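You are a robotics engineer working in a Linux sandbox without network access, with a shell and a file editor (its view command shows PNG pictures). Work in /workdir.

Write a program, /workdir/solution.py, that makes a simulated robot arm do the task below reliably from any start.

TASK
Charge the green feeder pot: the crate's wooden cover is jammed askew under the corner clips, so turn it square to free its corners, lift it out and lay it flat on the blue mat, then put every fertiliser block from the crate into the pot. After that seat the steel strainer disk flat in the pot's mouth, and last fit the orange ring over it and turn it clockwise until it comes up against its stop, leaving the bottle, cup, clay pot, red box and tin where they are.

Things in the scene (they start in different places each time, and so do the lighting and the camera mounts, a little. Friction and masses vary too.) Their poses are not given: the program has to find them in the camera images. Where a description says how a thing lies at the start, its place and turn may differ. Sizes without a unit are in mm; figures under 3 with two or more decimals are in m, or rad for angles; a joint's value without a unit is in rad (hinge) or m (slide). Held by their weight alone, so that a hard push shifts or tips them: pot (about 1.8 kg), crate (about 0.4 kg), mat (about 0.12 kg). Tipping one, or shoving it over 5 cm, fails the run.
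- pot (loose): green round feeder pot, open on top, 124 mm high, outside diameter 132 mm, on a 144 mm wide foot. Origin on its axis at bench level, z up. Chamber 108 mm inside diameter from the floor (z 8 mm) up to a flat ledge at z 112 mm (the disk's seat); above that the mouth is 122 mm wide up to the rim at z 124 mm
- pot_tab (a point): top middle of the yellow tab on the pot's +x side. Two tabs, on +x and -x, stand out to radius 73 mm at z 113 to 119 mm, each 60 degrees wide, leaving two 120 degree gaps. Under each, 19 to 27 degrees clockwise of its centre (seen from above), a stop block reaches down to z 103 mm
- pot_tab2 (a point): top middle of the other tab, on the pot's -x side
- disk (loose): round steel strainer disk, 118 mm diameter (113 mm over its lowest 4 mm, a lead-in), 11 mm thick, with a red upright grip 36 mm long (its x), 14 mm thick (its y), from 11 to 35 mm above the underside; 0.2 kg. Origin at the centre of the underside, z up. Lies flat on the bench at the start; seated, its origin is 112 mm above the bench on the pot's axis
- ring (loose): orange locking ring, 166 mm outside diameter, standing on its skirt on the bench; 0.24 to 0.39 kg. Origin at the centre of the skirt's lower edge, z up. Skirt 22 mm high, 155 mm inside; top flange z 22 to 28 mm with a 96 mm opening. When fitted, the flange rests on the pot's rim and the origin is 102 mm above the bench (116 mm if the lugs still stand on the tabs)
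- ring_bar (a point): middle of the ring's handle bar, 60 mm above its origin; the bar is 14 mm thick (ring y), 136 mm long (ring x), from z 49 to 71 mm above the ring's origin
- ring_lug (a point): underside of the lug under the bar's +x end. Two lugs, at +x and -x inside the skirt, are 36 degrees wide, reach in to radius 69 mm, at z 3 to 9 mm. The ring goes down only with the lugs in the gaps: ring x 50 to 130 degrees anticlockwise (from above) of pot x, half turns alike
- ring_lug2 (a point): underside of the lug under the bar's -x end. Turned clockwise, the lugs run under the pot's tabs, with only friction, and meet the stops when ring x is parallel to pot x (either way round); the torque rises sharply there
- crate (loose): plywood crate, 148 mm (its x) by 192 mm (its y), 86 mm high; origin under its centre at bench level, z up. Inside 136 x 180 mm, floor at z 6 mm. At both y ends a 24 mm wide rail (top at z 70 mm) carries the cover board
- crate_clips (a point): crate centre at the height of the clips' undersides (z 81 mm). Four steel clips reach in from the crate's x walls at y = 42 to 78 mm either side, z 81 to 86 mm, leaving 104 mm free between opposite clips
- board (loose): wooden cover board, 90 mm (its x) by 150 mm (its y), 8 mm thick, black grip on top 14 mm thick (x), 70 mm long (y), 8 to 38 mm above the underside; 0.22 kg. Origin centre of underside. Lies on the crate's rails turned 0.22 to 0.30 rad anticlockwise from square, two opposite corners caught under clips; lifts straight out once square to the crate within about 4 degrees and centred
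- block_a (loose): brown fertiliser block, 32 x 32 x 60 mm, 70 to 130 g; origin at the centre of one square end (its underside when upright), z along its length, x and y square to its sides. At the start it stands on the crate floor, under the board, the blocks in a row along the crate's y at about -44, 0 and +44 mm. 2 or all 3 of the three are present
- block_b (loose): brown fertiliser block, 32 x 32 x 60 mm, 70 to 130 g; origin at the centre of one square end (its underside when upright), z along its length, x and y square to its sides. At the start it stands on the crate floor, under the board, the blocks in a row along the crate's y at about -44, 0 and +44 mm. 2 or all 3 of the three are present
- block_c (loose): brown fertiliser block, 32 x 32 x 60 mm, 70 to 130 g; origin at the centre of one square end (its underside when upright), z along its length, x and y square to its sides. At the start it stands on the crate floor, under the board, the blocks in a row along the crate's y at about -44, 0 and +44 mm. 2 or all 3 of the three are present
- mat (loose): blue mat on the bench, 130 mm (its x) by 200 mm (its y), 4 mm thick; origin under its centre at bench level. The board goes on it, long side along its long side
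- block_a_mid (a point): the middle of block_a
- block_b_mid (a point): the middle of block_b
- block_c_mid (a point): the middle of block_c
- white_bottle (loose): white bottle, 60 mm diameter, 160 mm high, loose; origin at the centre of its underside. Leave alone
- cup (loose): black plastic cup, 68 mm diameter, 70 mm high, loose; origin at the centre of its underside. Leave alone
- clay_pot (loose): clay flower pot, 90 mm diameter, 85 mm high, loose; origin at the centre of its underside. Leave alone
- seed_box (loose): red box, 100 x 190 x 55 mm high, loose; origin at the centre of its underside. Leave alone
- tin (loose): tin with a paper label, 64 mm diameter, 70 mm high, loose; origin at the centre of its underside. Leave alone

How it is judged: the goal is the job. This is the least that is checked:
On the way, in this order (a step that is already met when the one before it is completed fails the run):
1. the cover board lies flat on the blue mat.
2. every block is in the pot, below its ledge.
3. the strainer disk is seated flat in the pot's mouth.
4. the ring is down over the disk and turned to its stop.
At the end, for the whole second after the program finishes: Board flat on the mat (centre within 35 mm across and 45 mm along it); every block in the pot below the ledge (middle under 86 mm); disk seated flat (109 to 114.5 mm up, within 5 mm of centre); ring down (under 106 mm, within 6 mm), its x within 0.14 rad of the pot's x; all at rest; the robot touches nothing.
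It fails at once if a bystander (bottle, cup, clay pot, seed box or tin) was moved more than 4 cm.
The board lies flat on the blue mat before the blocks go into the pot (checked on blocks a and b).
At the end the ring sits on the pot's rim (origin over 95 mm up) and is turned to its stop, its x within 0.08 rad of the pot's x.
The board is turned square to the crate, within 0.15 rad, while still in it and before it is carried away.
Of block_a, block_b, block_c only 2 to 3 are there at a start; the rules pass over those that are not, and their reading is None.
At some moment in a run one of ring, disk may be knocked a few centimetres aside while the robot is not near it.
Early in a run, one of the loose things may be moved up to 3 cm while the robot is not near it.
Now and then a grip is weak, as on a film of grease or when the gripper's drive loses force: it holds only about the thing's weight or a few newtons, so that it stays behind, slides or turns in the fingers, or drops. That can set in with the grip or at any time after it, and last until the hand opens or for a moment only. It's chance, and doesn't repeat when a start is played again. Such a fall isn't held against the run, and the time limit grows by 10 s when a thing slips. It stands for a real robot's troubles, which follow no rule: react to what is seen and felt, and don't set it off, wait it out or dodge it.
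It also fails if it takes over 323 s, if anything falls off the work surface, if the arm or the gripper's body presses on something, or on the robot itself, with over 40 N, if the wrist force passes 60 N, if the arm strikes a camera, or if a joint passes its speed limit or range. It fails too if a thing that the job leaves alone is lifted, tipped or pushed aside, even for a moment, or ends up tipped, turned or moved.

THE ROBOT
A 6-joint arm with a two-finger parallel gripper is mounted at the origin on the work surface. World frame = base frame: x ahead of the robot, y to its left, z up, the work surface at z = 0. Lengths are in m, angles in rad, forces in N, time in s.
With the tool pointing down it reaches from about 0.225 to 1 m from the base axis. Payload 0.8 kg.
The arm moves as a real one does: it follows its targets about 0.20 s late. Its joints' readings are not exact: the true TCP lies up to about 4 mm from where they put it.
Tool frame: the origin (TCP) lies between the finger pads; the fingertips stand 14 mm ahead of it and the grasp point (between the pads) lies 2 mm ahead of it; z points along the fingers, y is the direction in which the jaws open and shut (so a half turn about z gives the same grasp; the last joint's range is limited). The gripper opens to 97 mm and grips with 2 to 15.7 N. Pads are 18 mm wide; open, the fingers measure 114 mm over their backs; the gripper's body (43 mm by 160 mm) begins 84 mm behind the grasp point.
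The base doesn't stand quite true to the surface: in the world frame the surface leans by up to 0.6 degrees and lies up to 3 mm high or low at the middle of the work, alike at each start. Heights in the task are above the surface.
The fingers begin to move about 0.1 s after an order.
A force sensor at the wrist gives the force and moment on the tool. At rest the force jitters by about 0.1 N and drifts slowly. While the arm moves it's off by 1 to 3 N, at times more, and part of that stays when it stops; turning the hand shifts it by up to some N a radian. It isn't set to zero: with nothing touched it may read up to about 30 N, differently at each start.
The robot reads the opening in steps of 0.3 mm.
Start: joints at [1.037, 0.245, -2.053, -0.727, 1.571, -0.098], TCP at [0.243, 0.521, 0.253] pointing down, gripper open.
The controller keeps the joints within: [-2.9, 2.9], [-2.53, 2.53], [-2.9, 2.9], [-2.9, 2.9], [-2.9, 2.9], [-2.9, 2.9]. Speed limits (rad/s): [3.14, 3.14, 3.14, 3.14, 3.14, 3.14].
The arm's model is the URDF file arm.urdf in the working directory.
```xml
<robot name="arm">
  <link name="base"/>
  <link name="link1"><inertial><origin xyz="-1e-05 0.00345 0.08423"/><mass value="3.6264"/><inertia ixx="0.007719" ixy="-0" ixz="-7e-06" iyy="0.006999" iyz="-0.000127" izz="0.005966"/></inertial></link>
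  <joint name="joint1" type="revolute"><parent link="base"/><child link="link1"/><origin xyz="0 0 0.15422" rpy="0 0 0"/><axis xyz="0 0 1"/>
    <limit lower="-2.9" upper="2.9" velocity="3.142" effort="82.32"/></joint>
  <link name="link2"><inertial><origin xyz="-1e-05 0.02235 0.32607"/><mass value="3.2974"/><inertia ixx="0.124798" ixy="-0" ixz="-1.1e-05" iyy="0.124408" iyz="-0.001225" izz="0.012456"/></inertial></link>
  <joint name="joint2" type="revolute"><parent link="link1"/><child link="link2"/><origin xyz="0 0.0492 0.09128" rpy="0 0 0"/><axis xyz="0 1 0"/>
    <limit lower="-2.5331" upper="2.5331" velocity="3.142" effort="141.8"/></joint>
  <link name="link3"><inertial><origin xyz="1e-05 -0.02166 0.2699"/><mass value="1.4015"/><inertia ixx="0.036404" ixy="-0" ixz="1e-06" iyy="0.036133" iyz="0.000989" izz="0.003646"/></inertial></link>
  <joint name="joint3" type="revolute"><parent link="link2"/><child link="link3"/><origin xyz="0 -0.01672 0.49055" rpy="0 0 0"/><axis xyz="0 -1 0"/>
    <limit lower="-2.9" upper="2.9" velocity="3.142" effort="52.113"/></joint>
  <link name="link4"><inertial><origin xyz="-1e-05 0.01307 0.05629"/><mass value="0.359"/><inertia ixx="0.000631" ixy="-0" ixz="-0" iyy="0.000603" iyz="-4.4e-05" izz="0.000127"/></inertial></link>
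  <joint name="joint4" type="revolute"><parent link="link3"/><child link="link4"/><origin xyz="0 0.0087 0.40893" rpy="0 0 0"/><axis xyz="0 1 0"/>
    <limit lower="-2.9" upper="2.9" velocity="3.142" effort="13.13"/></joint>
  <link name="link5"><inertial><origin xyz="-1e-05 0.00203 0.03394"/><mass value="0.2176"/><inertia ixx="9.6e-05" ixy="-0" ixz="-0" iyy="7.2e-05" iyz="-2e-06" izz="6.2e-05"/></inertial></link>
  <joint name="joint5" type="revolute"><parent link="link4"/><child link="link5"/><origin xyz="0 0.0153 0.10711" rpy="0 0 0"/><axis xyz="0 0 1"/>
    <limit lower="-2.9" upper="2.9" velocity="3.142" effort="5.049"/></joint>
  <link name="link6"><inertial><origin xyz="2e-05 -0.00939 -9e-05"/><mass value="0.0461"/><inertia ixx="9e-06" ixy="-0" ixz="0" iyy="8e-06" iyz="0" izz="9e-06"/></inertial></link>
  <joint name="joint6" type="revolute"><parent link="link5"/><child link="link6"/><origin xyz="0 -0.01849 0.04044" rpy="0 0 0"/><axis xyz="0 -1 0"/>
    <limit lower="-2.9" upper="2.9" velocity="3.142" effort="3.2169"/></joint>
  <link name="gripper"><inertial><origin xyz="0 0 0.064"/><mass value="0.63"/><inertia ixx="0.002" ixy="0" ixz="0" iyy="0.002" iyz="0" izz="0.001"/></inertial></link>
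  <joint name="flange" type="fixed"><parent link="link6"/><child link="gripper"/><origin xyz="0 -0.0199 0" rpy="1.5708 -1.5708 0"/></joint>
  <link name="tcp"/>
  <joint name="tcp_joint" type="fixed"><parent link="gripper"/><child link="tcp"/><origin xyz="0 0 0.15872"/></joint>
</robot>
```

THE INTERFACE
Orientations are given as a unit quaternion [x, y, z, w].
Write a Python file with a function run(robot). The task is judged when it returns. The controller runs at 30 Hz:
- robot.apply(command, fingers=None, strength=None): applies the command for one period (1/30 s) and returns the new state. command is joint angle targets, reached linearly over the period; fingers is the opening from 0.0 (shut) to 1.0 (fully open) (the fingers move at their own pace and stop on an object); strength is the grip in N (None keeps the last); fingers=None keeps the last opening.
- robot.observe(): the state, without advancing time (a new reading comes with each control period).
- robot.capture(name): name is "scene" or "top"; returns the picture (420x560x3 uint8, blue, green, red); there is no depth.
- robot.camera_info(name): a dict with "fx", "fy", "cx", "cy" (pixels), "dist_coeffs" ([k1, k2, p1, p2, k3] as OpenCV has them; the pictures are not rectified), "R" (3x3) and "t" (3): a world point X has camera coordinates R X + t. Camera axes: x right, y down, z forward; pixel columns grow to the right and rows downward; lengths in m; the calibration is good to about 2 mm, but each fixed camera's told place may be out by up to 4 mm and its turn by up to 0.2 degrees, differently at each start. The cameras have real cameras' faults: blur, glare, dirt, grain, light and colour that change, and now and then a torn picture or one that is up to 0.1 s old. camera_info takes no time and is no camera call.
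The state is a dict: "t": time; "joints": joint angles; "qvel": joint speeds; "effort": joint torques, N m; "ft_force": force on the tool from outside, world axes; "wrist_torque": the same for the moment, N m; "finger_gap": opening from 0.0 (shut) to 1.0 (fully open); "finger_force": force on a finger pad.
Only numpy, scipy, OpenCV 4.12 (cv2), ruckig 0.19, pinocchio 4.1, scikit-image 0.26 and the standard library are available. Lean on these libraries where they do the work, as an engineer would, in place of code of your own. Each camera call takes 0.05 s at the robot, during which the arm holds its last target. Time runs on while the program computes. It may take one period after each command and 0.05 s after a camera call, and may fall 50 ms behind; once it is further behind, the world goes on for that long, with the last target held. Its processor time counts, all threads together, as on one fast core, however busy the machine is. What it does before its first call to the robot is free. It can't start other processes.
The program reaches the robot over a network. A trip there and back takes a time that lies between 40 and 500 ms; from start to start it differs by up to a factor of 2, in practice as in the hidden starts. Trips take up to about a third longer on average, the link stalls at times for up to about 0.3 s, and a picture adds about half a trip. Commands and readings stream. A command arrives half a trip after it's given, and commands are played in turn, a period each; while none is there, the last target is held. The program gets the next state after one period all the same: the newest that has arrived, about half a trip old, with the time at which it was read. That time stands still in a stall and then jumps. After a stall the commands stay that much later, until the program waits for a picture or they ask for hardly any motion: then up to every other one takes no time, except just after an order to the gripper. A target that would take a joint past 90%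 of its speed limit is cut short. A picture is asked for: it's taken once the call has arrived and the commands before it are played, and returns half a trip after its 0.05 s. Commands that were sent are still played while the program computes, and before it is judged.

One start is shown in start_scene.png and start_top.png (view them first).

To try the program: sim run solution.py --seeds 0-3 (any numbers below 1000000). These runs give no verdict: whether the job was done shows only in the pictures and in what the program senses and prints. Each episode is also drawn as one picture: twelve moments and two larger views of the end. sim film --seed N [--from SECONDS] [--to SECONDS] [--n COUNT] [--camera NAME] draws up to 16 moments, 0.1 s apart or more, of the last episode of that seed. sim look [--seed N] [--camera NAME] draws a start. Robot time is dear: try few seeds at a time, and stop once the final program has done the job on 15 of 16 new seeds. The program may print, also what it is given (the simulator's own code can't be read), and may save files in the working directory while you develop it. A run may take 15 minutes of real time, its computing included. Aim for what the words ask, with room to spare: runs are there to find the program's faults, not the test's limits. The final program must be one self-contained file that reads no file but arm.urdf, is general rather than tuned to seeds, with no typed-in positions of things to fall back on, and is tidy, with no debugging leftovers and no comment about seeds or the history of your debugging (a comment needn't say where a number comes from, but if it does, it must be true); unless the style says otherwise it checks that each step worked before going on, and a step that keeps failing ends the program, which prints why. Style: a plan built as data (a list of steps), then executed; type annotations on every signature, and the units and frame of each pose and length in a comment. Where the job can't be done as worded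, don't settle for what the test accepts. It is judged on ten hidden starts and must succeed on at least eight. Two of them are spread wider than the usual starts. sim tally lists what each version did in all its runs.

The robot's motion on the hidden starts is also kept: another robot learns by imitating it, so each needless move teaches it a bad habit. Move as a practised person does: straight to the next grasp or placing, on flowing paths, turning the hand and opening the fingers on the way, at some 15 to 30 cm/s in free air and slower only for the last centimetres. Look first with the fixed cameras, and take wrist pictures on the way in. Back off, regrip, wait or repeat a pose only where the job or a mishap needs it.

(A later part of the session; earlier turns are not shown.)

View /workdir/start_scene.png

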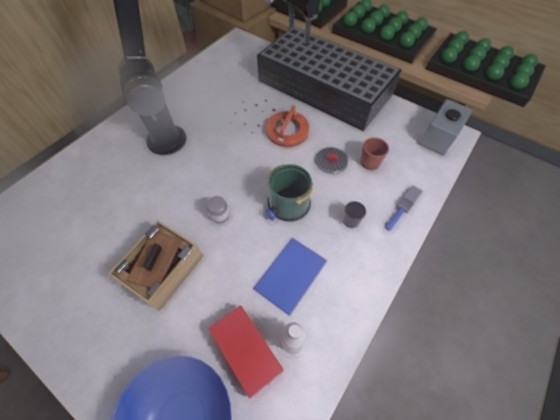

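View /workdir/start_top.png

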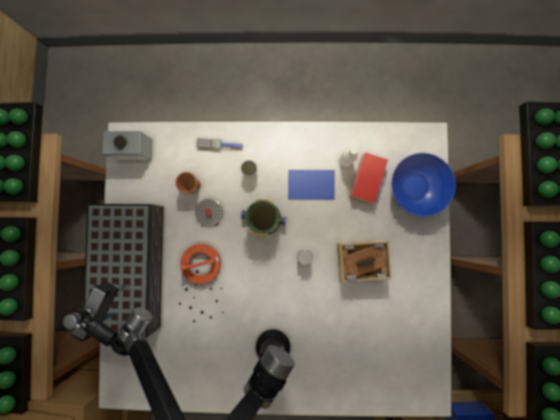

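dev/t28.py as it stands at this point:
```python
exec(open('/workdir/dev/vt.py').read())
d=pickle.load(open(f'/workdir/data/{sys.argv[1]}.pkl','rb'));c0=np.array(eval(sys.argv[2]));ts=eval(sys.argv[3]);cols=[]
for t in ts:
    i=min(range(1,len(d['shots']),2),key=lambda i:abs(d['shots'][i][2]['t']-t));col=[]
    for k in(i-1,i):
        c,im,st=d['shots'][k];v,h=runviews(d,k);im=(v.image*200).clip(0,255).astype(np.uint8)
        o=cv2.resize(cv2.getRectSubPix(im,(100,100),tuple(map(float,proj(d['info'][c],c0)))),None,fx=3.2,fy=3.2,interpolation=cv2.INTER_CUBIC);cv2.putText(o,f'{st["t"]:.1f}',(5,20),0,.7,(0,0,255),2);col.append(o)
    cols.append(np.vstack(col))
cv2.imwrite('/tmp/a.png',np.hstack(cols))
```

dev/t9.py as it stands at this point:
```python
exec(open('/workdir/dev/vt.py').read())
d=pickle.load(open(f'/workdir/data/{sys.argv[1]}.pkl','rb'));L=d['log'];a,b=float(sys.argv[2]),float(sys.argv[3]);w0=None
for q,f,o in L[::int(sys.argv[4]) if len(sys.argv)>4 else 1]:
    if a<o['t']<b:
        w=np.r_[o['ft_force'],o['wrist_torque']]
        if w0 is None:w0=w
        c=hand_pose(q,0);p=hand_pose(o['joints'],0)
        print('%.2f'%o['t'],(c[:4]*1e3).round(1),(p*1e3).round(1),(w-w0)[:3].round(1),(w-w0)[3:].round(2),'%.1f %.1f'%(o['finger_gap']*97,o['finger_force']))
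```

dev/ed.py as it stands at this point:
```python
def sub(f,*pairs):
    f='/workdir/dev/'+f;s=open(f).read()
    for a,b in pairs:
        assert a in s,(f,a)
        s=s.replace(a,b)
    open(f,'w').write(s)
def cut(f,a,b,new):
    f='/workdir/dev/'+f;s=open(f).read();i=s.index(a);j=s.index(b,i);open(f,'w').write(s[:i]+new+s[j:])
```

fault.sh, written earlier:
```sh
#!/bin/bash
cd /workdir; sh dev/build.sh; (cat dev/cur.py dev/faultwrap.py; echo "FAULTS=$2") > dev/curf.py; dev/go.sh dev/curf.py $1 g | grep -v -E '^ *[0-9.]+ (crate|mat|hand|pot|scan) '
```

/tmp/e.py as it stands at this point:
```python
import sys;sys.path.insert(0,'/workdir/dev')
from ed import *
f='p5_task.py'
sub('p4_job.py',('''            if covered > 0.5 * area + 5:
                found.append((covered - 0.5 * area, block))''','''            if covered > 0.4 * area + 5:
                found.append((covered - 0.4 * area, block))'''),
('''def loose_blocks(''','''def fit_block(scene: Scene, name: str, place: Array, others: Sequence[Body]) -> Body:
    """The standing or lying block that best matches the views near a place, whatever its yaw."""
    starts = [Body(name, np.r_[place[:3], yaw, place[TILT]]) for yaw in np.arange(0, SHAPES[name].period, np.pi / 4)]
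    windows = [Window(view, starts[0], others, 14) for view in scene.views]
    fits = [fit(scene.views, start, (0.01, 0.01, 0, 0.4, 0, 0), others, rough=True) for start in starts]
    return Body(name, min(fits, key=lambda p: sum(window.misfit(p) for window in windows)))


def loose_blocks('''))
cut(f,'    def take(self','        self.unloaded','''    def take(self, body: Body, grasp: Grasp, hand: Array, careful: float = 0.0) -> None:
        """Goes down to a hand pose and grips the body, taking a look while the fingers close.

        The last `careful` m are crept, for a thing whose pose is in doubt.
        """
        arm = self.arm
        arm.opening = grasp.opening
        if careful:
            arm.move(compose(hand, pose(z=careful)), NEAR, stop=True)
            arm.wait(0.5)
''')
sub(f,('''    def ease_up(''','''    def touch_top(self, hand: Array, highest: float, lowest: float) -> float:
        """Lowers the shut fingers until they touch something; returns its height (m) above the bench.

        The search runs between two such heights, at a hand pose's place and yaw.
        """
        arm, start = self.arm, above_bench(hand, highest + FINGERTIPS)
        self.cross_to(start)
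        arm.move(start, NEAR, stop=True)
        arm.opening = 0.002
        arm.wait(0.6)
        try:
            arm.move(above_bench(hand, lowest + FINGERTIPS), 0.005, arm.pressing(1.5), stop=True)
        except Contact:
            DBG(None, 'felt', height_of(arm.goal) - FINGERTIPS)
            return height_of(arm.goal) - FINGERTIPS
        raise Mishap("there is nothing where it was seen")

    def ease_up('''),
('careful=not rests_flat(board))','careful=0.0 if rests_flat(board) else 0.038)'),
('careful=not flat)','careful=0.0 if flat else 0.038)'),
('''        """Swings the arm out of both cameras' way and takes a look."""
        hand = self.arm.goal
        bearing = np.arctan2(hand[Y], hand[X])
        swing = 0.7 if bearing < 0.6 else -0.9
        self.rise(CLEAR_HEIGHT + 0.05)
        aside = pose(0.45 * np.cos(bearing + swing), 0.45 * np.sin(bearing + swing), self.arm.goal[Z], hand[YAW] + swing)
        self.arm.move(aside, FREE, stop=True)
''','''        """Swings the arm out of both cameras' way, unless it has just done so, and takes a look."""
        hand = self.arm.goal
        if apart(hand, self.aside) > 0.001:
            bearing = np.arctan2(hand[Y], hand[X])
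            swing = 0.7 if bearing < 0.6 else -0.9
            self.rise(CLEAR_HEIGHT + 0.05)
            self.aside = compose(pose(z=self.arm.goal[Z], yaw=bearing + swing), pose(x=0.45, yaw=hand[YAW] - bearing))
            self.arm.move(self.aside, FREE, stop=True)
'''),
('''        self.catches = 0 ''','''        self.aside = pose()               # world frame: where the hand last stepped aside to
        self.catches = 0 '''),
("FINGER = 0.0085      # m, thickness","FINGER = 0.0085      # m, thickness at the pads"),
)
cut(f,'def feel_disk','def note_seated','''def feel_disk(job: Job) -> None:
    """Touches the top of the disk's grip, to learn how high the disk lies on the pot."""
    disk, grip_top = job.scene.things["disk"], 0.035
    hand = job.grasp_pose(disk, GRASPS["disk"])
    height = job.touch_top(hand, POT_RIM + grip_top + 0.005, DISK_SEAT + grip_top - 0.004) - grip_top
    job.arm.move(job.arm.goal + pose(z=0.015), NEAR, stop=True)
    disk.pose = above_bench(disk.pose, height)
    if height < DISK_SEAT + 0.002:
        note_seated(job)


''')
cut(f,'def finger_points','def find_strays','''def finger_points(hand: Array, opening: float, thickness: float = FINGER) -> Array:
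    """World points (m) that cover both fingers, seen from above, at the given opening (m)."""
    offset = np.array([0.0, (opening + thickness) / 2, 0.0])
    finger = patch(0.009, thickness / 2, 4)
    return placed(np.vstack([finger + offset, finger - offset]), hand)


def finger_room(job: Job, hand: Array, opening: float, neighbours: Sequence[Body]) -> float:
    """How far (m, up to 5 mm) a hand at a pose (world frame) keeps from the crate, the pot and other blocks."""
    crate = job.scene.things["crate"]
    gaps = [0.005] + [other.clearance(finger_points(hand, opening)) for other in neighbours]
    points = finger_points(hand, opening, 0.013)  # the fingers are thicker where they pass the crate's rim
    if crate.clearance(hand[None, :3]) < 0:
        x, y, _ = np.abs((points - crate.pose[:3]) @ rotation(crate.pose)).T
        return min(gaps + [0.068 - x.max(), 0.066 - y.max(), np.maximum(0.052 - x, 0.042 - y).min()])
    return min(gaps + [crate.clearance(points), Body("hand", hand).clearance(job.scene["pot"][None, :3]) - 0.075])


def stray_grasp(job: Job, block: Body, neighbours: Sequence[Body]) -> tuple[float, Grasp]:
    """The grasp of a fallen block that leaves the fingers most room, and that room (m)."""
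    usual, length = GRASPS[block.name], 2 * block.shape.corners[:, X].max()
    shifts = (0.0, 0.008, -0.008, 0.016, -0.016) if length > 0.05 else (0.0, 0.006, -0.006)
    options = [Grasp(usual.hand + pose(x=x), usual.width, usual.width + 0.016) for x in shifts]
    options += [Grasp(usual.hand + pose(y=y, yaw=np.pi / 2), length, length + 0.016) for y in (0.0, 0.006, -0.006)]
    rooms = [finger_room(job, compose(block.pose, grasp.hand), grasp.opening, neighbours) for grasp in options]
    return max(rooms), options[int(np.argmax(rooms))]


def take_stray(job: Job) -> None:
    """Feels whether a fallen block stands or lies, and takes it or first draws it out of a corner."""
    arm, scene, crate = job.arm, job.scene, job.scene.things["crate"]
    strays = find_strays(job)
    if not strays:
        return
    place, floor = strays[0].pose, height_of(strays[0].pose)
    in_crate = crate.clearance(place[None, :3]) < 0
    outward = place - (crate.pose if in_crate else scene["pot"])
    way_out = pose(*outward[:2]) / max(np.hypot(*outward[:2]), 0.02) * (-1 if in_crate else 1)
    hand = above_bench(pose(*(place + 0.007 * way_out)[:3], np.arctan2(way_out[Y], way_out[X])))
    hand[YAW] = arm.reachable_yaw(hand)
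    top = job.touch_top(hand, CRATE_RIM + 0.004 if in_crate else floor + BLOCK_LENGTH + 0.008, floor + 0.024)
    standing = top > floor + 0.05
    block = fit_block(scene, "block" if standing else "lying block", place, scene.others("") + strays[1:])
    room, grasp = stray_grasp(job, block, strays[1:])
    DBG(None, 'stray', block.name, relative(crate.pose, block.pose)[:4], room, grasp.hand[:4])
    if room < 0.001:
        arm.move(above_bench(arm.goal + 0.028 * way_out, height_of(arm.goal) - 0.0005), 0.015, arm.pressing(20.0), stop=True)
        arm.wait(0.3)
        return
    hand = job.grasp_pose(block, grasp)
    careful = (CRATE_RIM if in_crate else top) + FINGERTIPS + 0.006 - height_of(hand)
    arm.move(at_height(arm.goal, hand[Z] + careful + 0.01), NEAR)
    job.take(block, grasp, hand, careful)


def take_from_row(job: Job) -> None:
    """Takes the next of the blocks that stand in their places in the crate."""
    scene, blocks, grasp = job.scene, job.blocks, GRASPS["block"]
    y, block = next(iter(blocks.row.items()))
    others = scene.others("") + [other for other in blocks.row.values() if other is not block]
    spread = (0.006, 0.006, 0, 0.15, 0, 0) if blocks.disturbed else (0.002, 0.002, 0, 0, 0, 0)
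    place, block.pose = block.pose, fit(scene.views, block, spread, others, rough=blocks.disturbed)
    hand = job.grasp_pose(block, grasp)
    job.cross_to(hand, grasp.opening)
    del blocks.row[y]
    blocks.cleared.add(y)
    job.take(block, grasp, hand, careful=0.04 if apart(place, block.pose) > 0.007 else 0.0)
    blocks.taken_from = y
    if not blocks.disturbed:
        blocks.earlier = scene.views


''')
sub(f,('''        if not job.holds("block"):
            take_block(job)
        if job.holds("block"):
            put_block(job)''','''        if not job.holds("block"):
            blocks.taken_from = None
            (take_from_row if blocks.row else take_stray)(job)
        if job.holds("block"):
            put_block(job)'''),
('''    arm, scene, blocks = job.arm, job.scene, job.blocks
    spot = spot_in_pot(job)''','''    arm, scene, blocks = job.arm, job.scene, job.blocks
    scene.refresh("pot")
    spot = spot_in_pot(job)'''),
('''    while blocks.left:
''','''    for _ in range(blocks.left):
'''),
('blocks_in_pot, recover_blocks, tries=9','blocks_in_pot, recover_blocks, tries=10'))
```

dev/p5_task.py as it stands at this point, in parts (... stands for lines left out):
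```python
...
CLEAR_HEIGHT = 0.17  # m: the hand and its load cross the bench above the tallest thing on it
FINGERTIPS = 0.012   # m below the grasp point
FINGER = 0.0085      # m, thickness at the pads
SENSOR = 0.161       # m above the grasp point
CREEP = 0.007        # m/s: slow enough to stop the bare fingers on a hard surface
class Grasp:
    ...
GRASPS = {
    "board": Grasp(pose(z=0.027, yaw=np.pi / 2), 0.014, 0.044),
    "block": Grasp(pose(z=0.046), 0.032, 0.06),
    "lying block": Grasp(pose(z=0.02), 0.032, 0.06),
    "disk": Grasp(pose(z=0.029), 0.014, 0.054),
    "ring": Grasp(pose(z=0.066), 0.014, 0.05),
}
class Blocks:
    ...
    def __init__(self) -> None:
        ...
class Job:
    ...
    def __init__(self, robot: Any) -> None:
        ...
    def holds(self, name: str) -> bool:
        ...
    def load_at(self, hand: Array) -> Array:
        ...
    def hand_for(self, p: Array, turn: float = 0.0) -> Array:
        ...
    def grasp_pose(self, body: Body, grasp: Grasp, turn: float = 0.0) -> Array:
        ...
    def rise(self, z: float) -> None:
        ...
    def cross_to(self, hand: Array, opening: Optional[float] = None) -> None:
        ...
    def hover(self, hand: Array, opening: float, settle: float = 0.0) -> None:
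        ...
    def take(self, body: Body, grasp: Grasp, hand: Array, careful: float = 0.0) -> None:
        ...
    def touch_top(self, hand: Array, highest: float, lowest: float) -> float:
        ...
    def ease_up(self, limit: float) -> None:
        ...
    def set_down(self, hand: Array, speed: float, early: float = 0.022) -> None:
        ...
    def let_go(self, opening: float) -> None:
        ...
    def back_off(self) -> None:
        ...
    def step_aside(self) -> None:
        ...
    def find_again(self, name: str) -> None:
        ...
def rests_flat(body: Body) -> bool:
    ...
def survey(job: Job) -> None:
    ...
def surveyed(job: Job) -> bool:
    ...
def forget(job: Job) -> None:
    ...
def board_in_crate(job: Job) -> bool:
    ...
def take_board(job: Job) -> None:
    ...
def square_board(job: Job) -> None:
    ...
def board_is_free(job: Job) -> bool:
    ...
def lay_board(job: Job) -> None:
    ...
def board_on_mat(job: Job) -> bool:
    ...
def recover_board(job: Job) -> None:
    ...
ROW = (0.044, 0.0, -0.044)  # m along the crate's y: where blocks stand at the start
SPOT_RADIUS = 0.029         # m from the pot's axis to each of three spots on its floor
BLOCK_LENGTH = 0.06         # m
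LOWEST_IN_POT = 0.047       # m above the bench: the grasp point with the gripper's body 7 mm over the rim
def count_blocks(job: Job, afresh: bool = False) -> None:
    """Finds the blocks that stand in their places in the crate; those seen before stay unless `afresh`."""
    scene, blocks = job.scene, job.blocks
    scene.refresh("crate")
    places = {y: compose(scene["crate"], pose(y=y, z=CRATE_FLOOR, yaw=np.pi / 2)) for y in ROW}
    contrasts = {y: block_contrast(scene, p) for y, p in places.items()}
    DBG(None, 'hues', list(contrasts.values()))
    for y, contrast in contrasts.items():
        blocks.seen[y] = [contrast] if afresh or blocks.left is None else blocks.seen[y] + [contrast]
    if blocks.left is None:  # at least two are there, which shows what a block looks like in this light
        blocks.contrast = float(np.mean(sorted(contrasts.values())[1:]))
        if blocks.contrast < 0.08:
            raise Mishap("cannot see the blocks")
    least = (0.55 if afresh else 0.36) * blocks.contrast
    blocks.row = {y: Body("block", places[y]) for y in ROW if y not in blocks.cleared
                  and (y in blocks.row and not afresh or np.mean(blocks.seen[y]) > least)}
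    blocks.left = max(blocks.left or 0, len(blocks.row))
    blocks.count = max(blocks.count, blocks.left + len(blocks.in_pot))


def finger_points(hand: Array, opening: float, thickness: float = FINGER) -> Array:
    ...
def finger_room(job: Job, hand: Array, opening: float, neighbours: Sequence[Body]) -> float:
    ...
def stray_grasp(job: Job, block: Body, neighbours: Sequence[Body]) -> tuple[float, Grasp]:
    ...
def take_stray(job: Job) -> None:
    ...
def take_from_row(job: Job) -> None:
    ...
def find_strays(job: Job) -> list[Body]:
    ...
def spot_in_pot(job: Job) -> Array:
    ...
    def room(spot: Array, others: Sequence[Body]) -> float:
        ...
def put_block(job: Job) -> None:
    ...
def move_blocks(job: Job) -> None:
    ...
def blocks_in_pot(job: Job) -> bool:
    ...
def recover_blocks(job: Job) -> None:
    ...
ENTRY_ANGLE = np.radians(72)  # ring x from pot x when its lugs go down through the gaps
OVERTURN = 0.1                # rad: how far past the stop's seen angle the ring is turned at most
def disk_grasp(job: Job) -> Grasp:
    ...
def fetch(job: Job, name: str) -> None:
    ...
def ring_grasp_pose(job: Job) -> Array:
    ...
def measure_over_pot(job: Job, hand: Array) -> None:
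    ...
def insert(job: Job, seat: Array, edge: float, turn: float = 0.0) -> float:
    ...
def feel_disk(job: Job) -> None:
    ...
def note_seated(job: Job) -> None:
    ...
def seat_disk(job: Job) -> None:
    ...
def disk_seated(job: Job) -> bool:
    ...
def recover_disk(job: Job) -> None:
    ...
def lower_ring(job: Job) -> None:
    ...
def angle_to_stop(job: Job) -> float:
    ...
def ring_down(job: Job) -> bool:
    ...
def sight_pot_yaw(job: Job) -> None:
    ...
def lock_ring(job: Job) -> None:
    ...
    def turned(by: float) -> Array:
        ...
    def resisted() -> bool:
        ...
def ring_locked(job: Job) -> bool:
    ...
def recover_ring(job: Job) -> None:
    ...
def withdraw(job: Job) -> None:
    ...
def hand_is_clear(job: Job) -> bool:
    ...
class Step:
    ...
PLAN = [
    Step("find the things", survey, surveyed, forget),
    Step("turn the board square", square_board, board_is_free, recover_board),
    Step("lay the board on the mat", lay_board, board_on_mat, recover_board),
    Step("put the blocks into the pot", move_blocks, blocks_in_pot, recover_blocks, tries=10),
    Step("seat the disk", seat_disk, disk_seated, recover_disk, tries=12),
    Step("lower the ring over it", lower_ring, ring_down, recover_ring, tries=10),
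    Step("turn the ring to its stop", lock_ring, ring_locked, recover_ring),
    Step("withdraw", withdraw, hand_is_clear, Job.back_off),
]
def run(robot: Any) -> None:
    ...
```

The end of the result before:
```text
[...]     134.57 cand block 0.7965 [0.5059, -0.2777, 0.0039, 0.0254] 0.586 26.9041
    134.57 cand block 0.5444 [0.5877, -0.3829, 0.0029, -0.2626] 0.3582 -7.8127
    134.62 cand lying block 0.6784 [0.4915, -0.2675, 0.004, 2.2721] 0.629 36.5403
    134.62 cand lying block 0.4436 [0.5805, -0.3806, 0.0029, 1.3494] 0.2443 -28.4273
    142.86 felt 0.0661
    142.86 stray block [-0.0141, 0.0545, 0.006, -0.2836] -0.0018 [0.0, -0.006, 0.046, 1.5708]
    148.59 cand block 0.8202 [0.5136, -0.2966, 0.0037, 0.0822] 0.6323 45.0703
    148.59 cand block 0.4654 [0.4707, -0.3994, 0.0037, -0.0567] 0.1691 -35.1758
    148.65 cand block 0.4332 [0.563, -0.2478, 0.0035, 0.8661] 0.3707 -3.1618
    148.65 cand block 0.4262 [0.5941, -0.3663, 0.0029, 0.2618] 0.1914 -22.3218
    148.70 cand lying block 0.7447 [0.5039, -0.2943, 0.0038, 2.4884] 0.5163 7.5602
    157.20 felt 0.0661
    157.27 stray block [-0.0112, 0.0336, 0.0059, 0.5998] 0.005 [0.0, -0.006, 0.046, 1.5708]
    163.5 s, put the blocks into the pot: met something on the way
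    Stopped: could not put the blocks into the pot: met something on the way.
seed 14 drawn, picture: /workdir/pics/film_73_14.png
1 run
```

```bash
cd /workdir; python dev/t28.py g14 "(.52,-.32,.05)" "(20.3,52,65,93,148.5)"; python dev/t9.py g14 45 49 5;  python dev/t9.py g14 73.2 76.5 6; python dev/t9.py g14 157 164 10
```

View /tmp/a.png

```text
45.17 [528.4  75.6  55.9 714.8] [528.4  75.8  54.7 715.1   4.1   8.6] [0. 0. 0.] [0. 0. 0.] 40.1 0.0
45.33 [528.4  75.6  75.7 714.8] [528.5  75.5  54.7 714.6   4.1   8.6] [-0.2 -0.3  0.2] [ 0.02  0.01 -0.01] 40.1 0.0
45.50 [528.4  75.6 118.3 714.8] [527.1  75.5  54.8 714.5   3.8  15.4] [ 0.  -0.6 -0.7] [ 0.02  0.   -0.01] 40.1 0.0
45.67 [528.2  72.7 161.  701.6] [524.5  75.4  75.3 714.5   3.6  22.2] [ 0.2 -1.  -0.6] [ 0.03 -0.02 -0.01] 40.1 0.0
45.83 [526.9  46.6 180.8 580.8] [522.6  75.2 110.5 714.4   3.2  25.5] [ 2.7 -0.1 -2.9] [-0.1  -0.63 -0.05] 43.2 1.6
46.00 [524.7   1.5 182.  372.3] [524.   70.1 150.7 690.6   3.9  19.8] [-0.5  0.2  1.1] [ 0.05 -0.02 -0.  ] 58.9 0.0
46.17 [522.4 -44.8 182.  158.3] [523.3  45.1 171.9 571.9   4.8  16.6] [ 0.3 -0.6  1.1] [0.05 0.01 0.  ] 59.8 0.0
46.33 [520.  -91.2 182.  -55.7] [523.8   3.9 178.  381.9   5.8  13.5] [ 0.5 -0.6  0.4] [ 0.01  0.01 -0.01] 60.1 0.0
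46.50 [ 517.7 -137.5  182.  -269.7] [521.7 -41.4 178.7 172.1   7.1  13.8] [-1.5  0.1  0.5] [-0.01  0.   -0.01] 60.1 0.0
46.67 [ 515.4 -183.8  182.  -483.7] [516.6 -86.5 179.  -41.3   8.7  14.8] [ 0.1 -0.3 -0.1] [0.   0.02 0.  ] 60.1 0.0
46.84 [ 513.1 -230.1  182.  -697.7] [ 514.7 -134.7  181.5 -265.9    7.7    9.8] [ 0.6 -0.9 -0. ] [0.01 0.03 0.  ] 60.1 0.0
46.99 [ 511.1 -270.9  179.2 -886. ] [ 512.8 -176.1  181.5 -458.6    7.8    9.6] [ 0.3  0.1 -1.3] [0.01 0.04 0.02] 60.1 0.0
47.17 [ 510.4 -285.3  163.4 -952.7] [ 510.5 -226.4  181.4 -691.8    7.7    9.1] [-0.3  0.4 -0.4] [-0.01  0.05  0.05] 60.1 0.0
47.33 [ 510.4 -285.7  140.6 -954.5] [ 508.8 -260.8  178.  -847.6    7.5    8.8] [-0.8  0.1  1.3] [-0.04  0.05  0.08] 60.1 0.0
47.51 [ 510.4 -285.7  117.6 -954.5] [ 507.9 -279.6  161.8 -932.5    7.2    9.5] [0.1 0.6 0.3] [-0.01  0.08  0.07] 60.1 0.0
47.67 [ 510.4 -285.7   94.6 -954.5] [ 511.6 -285.2  143.4 -948.2    3.5    4.5] [ 0.1  0.6 -0. ] [-0.01  0.05  0.09] 60.1 0.0
47.84 [ 510.4 -285.7   72.  -954.5] [ 512.8 -286.5  120.3 -951.3    2.3    2.8] [0.1 0.2 0.5] [0.02 0.06 0.06] 60.1 0.0
48.01 [ 510.4 -285.7   56.2 -954.5] [ 512.8 -286.6   97.2 -951.8    2.5    3. ] [ 0.1  0.5 -0.3] [0.01 0.07 0.09] 60.1 0.0
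48.17 [ 510.3 -285.7   50.6 -954.5] [ 512.7 -287.2   75.4 -952.    -0.2    4.2] [-2.9  0.9 16.7] [-0.49  1.02  0.14] 60.1 9.7
48.34 [ 512.7 -287.2   76.6 -952. ] [ 517.5 -298.4   71.5 -956.2  -37.5  -13.8] [ -1.9 -11.7  41.8] [-3.22  1.73  0.33] 60.1 21.5
48.51 [ 512.7 -287.2   96.2 -952. ] [ 516.9 -298.5   71.5 -957.8  -30.8   -8.8] [-1.5 -7.7 24.3] [-1.94  1.05  0.25] 60.1 12.4
48.67 [ 512.7 -287.2  138.7 -952. ] [ 512.9 -291.6   75.1 -957.5   -2.4    3.8] [ 0.4  0.6 -0.4] [0.04 0.04 0.07] 60.1 0.0
48.83 [ 512.6 -286.8  183.5 -951.3] [ 509.  -288.7   92.5 -957.5    5.7   14.3] [-0.1  0.9  0.7] [0.   0.06 0.09] 60.1 0.0
73.29 [  505.5  -285.1    74.4 -1170.1] [  505.5  -285.1    76.  -1170.2     4.      8.5] [0. 0. 0.] [0. 0. 0.] 1.9 0.1
73.47 [  505.7  -285.2    76.  -1170.2] [  506.   -285.5    76.  -1170.2     2.2     6.7] [-2.   1.2  6.6] [0.22 0.43 0.01] 1.9 3.5
73.68 [  506.3  -286.6    76.  -1170.2] [  506.1  -285.6    76.1 -1170.2     1.4     5.8] [-2.4  1.3  7.9] [0.25 0.53 0.02] 1.9 4.3
73.88 [  507.4  -289.3    75.9 -1170.2] [  506.1  -285.7    76.1 -1170.2     1.4     5.8] [-2.3  1.4  8. ] [0.26 0.53 0.03] 1.9 4.3
74.09 [  508.6  -292.1    75.8 -1170.2] [  505.8  -286.3    76.1 -1171.7     2.      5.5] [-0.3  2.2  9.9] [0.51 0.13 0.02] 1.9 5.3
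74.28 [  509.8  -294.8    75.7 -1170.2] [  506.5  -288.3    76.5 -1171.      1.8     5.4] [-1.   2.6 11.3] [0.52 0.25 0.02] 1.9 5.7
74.48 [  510.9  -297.6    75.7 -1170.2] [  508.   -291.7    77.  -1171.5     0.6     4.2] [-1.9  2.2 13.1] [0.41 0.45 0.02] 1.9 6.6
74.68 [  512.1  -300.4    75.6 -1170.2] [  509.4  -295.     77.4 -1171.9    -0.4     3.2] [-2.1  1.5 13.5] [0.27 0.49 0.02] 1.9 6.9
74.88 [  513.3  -303.1    75.5 -1170.2] [  510.7  -298.2    77.7 -1172.2    -1.5     2.7] [-2.5  0.3 13.6] [0.13 0.46 0.02] 1.9 6.8
75.07 [  514.4  -305.9    75.4 -1170.2] [  511.9  -301.2    77.7 -1172.5    -2.3     2.6] [-2.2 -0.3 13. ] [0.01 0.39 0.02] 1.9 6.6
75.28 [  515.6  -308.6    75.4 -1170.2] [  513.2  -304.4    77.7 -1172.7    -2.7     2.7] [-1.3 -0.9 12.6] [-0.13  0.32  0.02] 1.9 6.2
75.49 [  516.5  -310.7    75.3 -1170.2] [  514.3  -307.4    77.5 -1172.9    -2.7     3.2] [-1.1 -1.7 11. ] [-0.22  0.25  0.04] 1.9 5.7
75.68 [  516.6  -310.9    75.3 -1170.2] [  515.2  -309.9    77.2 -1173.     -2.4     3.8] [-1.  -1.4 10.2] [-0.29  0.2   0.03] 1.9 5.2
75.89 [  516.6  -310.9    75.3 -1170.2] [  515.7  -311.4    76.9 -1173.1    -2.2     4.2] [-0.9 -1.7  9.9] [-0.34  0.17  0.02] 1.9 5.0
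76.09 [  516.6  -310.9    78.1 -1170.2] [  515.8  -311.6    76.9 -1173.1    -2.2     4.3] [-0.7 -2.   9.6] [-0.32  0.16  0.02] 1.9 4.9
76.28 [  516.6  -310.9   111.8 -1170.2] [  515.8  -311.6    76.9 -1173.1    -2.      4.6] [-0.9 -2.  10.4] [-0.34  0.17  0.03] 1.9 5.2
76.48 [  516.6  -310.9   165.7 -1170.2] [  512.5  -309.2    79.5 -1173.1    10.6    21.2] [ 0.4  0.  -2. ] [-0.01 -0.01  0.02] 1.9 0.0
157.14 [  515.7  -303.3    73.5 -1266.1] [  515.9  -303.4    75.8 -1266.1     3.4     7.6] [0. 0. 0.] [0. 0. 0.] 1.9 1.8
157.53 [  515.9  -303.4    86.2 -1266.1] [  516.5  -303.9    76.  -1266.1     1.      4.7] [-2.4  1.   7.6] [ 0.19  0.52 -0.02] 2.2 5.4
157.87 [  513.5  -301.5   107.1 -1050.3] [  513.6  -301.8    80.8 -1265.9    10.     16.7] [ 0.5 -0.9 -3.8] [-0.17 -0.22 -0.02] 8.9 0.0
158.19 [ 510.6 -299.2  101.8 -785.1] [  513.4  -301.6   104.1 -1053.6     4.1     8.5] [ 1.2 -0.2 -3.2] [-0.16 -0.23 -0.04] 47.2 0.0
158.53 [ 510.6 -299.2  101.8 -784.7] [ 511.1 -300.   102.7 -805.9    4.     8.4] [ 0.9 -0.4 -3.4] [-0.18 -0.23 -0.05] 48.1 0.0
158.87 [ 510.6 -299.2  101.7 -784.7] [ 510.7 -299.6  102.4 -786.2    3.6    7.7] [ 0.9 -0.7 -3.6] [-0.16 -0.23 -0.06] 48.1 0.0
159.20 [ 510.6 -299.2   99.9 -784.7] [ 510.6 -299.6  102.4 -785.3    3.3    7.3] [ 0.6 -0.5 -3.4] [-0.18 -0.24 -0.06] 48.1 0.0
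159.54 [ 510.6 -299.2   97.6 -784.7] [ 510.7 -299.6  100.9 -785.3    3.     7. ] [ 0.7 -0.3 -3.8] [-0.17 -0.24 -0.06] 48.1 0.0
159.87 [ 510.6 -299.2   95.2 -784.7] [ 510.4 -299.5   97.7 -785.2    4.     8.3] [ 1.1 -0.4 -3.6] [-0.18 -0.22 -0.06] 48.1 0.0
160.20 [ 510.5 -299.2   92.9 -784.7] [ 510.4 -299.4   95.3 -785.2    4.1    8.4] [ 0.9 -0.8 -3.4] [-0.18 -0.24 -0.06] 48.1 0.0
160.54 [ 510.5 -299.2   90.6 -784.7] [ 510.4 -299.4   92.9 -785.2    4.1    8.4] [ 0.9 -0.6 -3.4] [-0.16 -0.22 -0.06] 48.1 0.0
160.88 [ 510.5 -299.1   88.2 -784.7] [ 510.4 -299.4   90.5 -785.2    4.1    8.5] [ 0.6 -0.7 -3.5] [-0.17 -0.23 -0.06] 48.1 0.0
161.21 [ 510.5 -299.1   85.9 -784.7] [ 510.3 -299.4   88.2 -785.2    4.1    8.5] [ 0.8 -0.5 -3.8] [-0.17 -0.22 -0.07] 48.1 0.0
161.53 [ 510.5 -299.1   83.6 -784.7] [ 510.3 -299.4   85.9 -785.2    4.1    8.5] [ 0.6 -0.9 -3.5] [-0.18 -0.24 -0.07] 48.1 0.0
161.88 [ 510.4 -299.1   81.2 -784.7] [ 510.3 -299.4   83.5 -785.2    4.1    8.4] [ 0.6 -0.9 -3.4] [-0.16 -0.24 -0.07] 48.1 0.0
162.10 [ 510.4 -299.1   78.9 -784.7] [ 510.3 -299.4   82.  -785.2    4.1    8.4] [ 0.8 -0.6 -3.5] [-0.16 -0.25 -0.08] 48.1 0.0
162.54 [ 510.4 -299.1   76.6 -784.7] [ 510.6 -298.9   79.8 -784.3    4.     8.4] [ 0.6 -0.6 -3.5] [-0.17 -0.23 -0.07] 48.1 0.0
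162.86 [ 510.4 -299.1   74.2 -784.7] [ 510.5 -298.9   77.8 -783.9    4.1    8.5] [ 0.6 -0.7 -3.4] [-0.15 -0.24 -0.06] 48.1 0.0
163.20 [ 510.4 -299.1   71.9 -784.7] [ 510.5 -298.9   75.4 -783.9    4.1    8.5] [ 0.8 -0.7 -3.3] [-0.16 -0.24 -0.06] 48.1 0.0
```

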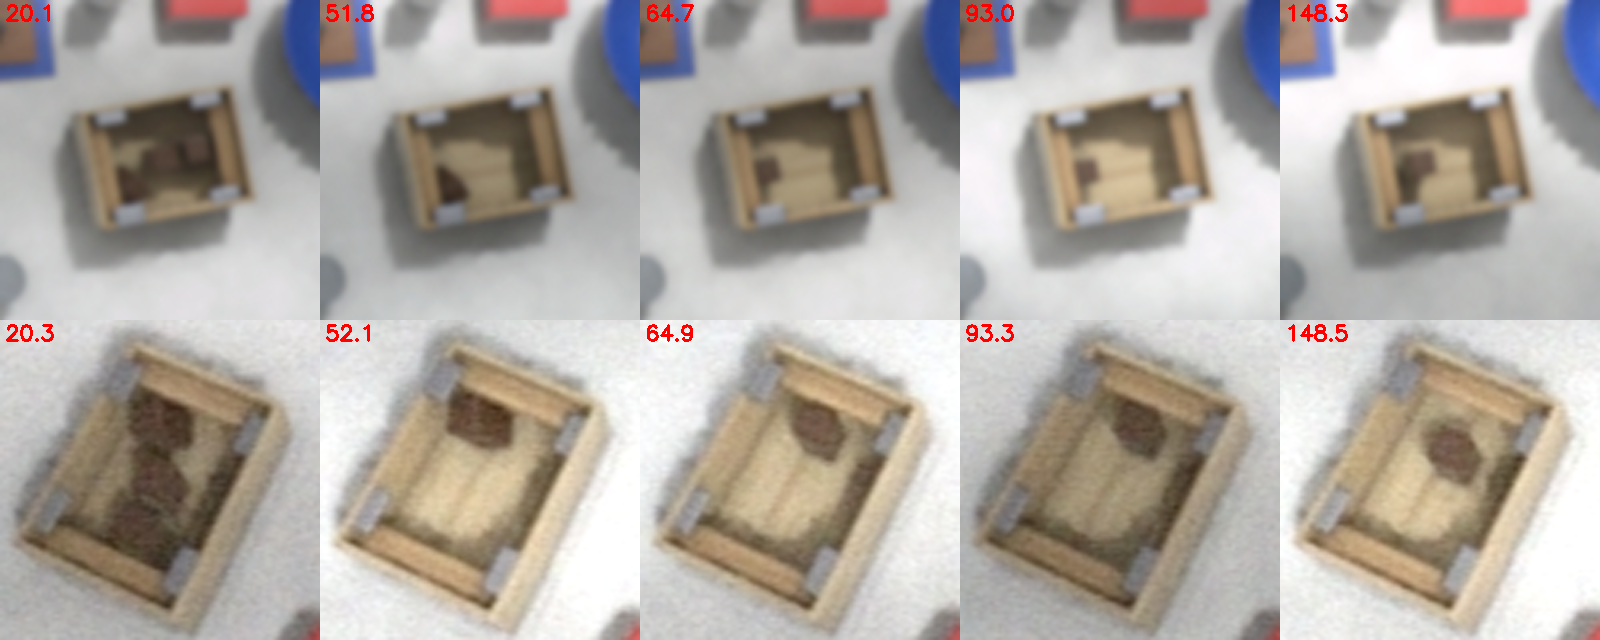

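```bash
cd /workdir; cat > /tmp/e.py <<'E'
import sys;sys.path.insert(0,'/workdir/dev')
from ed import *
f='p5_task.py'
cut(f,'    options = [Grasp(usual.hand + pose(x=x)','    rooms =','''    holds = [(pose(x=x), usual.width) for x in shifts]
    holds += [(pose(y=y, yaw=np.pi / 2), length) for y in (0.0, 0.006, -0.006)]
    options = [Grasp(usual.hand + shift, width, width + play) for play in (0.028, 0.018) for shift, width in holds]
''')
sub(f,('if room < 0.001:','if room < (-0.004 if standing else 0.0) or top > floor + BLOCK_LENGTH + 0.004:'),
('gaps = [0.005] +','gaps = [0.003] +'),('up to 5 mm','up to 3 mm'),
('''    blocks.left = max(blocks.left or 0''','''    if afresh:
        blocks.cleared.update(set(ROW) - set(blocks.row))
    blocks.left = max(blocks.left or 0'''))
E
python /tmp/e.py; dev/fault.sh 15 "[('block',1,21),('block',3,52)]" | grep -v cand;  dev/fault.sh 16 "[('disk',1,85),('ring',1,16)]"
```

```text
seed 15: ran (95.31 s, 2.95 s of it while the program computed)
  peaks (forces smoothed over 0.04 s; joint_speed as a share of its limit): {'wrist_N': 14.8, 'joint_speed': 0.49}
  printed:
    0.60 board 0.9827 [0.5528, -0.2189, 0.0677, 0.4332, 0.004, 0.0085]
    0.79 ring 0.9834 [0.6424, 0.2696, -0.0011, 2.1203, 0.004, 0.0085]
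    0.91 disk 0.947 [0.4559, 0.3684, 0.0009, 1.5768, 0.004, 0.0085]
    5.08 board 0.9775 [0.5531, -0.2193, 0.0677, 0.4312, 0.004, 0.0085]
    6.89 took board 0.0139 15.6892
    11.68 board 0.9615 [0.715, 0.0115, 0.0013, 0.025, 0.004, 0.0085]
    11.76 hues [0.4452, 0.4453, -0.0101]
    15.34 took block 0.0327 15.3118
       INJECT 16.25
    17.3 s, put the blocks into the pot: it slipped out of the fingers
    19.98 hues [0.2477, 0.4001, -0.019]
    30.28 took block 0.0321 15.6289
    34.89 hues [-0.0129, 0.4067, 0.0019]
    39.04 took block 0.0339 14.6635
       INJECT 40.925
    42.0 s, put the blocks into the pot: it slipped out of the fingers
    44.80 hues [-0.0206, 0.0014, -0.0119]
    56.63 felt 0.0321
    56.84 stray lying block [-0.1018, 0.3089, -0.0, 2.5674] 0.003 [0.0, 0.0, 0.02, 1.5708]
    63.28 took lying block 0.0601 15.6981
    69.17 contact [0.0002, -0.0001, 0.0012, -0.0003, 0.0001, -0.0015]
    70.12 hues [-0.0248, -0.0246, -0.0253]
    70.30 disk 0.8968 [0.5148, 0.3347, 0.0009, 1.6116, 0.004, 0.0085]
    72.88 disk 0.8882 [0.5148, 0.3353, 0.0003, 1.6855, 0.004, 0.0085]
    74.62 took disk 0.0142 15.4373
    77.38 lev [-2.959, 3.5029] raw [-0.8689, -0.1674] [-2.8055, 3.5021]
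    80.18 rel 0.7362 [6.5433, -1.4801]
    80.24 ring 0.9836 [0.643, 0.2694, -0.0011, 2.1293, 0.004, 0.0085]
    82.51 ring 0.9824 [0.6439, 0.2688, -0.0011, 2.1269, 0.004, 0.0085]
    84.04 took ring 0.0139 15.6976
    86.91 lev [0.3239, 0.5324] raw [0.9689, 1.2603] [-0.0692, 0.0413]
    92.12 stop at 1.0 -0.0084
    92.79 ring 0.9802 [0.4775, 0.1605, 0.102, -0.5021, 0.0148, 0.0107]
    92.85 rel [1.237, -0.5728, 102.0232, -3163.9649, -0.0, -0.0] -0.0224
    Done: the pot is charged and locked.
seed 15 drawn, picture: /workdir/pics/film_74_15.png
1 run
seed 16: ran (75.02 s, 2.92 s of it while the program computed)
  peaks (forces smoothed over 0.04 s; joint_speed as a share of its limit): {'wrist_N': 22.98, 'joint_speed': 0.6}
  printed:
    0.56 board 0.972 [0.3803, -0.246, 0.0691, 0.2901, 0.004, 0.0085]
    0.75 ring 0.9825 [0.4237, 0.3259, 0.001, 0.2684, 0.004, 0.0085]
    0.83 disk 0.9325 [0.6578, 0.1794, -0.0016, 2.1652, 0.004, 0.0085]
    4.99 board 0.978 [0.3797, -0.2451, 0.0691, 0.2893, 0.004, 0.0085]
    6.50 took board 0.0139 15.6273
    11.25 board 0.9607 [0.5977, -0.1729, 0.0015, -0.0057, 0.004, 0.0085]
    11.33 hues [0.3155, 0.3521, -0.1053]
    14.75 took block 0.0321 15.6584
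    19.07 hues [-0.0388, 0.4418, -0.037]
    23.00 took block 0.0324 15.5447
    27.31 hues [0.0017, -0.0049, -0.0356]
    27.45 disk 0.924 [0.6565, 0.1784, -0.0016, 2.1132, 0.004, 0.0085]
    30.24 disk 0.9005 [0.6575, 0.1763, -0.0016, 1.9939, 0.004, 0.0085]
    31.78 took disk 0.0142 15.4227
    34.61 lev [-2.3023, -3.4216] raw [-4.3308, 4.0013] [-2.4576, -3.5206]
       INJECT 35.1417
    35.81 contact 0.0221 [-0.5276, 0.1595, 2.9777] [0.0436, 0.1048, -0.0056] [-0.0016, 0.0045]
    35.8 s, seat the disk: the disk caught on the pot
    38.51 contact 0.0141 [-3.7729, 0.2445, 11.0084] [-0.1098, 0.6377, 0.0004] [0.0072, -0.0142]
    38.5 s, seat the disk: the disk caught on the pot
    40.71 contact 0.0194 [-3.927, -4.7476, 6.7368] [-0.7307, 0.8432, 0.0006] [-0.0145, 0.0254]
    40.7 s, seat the disk: the disk caught on the pot
    43.30 contact 0.0131 [-3.6759, 0.7454, 10.6023] [-0.0179, 0.6382, 0.0155] [0.0057, -0.015]
    43.88 rel 0.7035 [-1.0039, -4.3974]
    49.04 felt 0.147
    49.53 ring 0.9683 [0.4234, 0.3252, 0.001, 0.2656, 0.004, 0.0085]
    51.87 ring 0.9811 [0.4236, 0.3245, 0.001, 0.2675, 0.004, 0.0085]
    53.39 took ring 0.0139 15.7012
       INJECT 54.0167
    55.0 s, lower the ring over it: it slipped out of the fingers
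    59.92 ring 0.9814 [0.414, 0.3214, 0.0035, 0.2311, 0.0314, 0.008]
    59.92 ring 0.9823 [0.4134, 0.3219, 0.0011, 0.2461, 0.004, 0.0085]
    59.92 ring 0.9822 [0.4134, 0.322, 0.0011, 0.2441, 0.004, 0.0085]
    61.80 ring 0.9828 [0.4134, 0.3217, 0.0011, 0.2391, 0.004, 0.0085]
    63.33 took ring 0.0139 15.7021
    66.53 lev [-2.5249, 0.1129] raw [-2.7452, 0.8687] [-2.4101, -0.3445]
    71.79 stop at 1.0 -0.0142
    72.50 ring 0.9751 [0.5907, 0.0293, 0.1008, -0.1696, 0.037, 0.0057]
    72.57 rel [-0.1957, -0.0054, 102.0174, -3160.9168, 0.0, 0.0] -0.0193
    Done: the pot is charged and locked.
seed 16 drawn, picture: /workdir/pics/film_75_16.png
1 run
```

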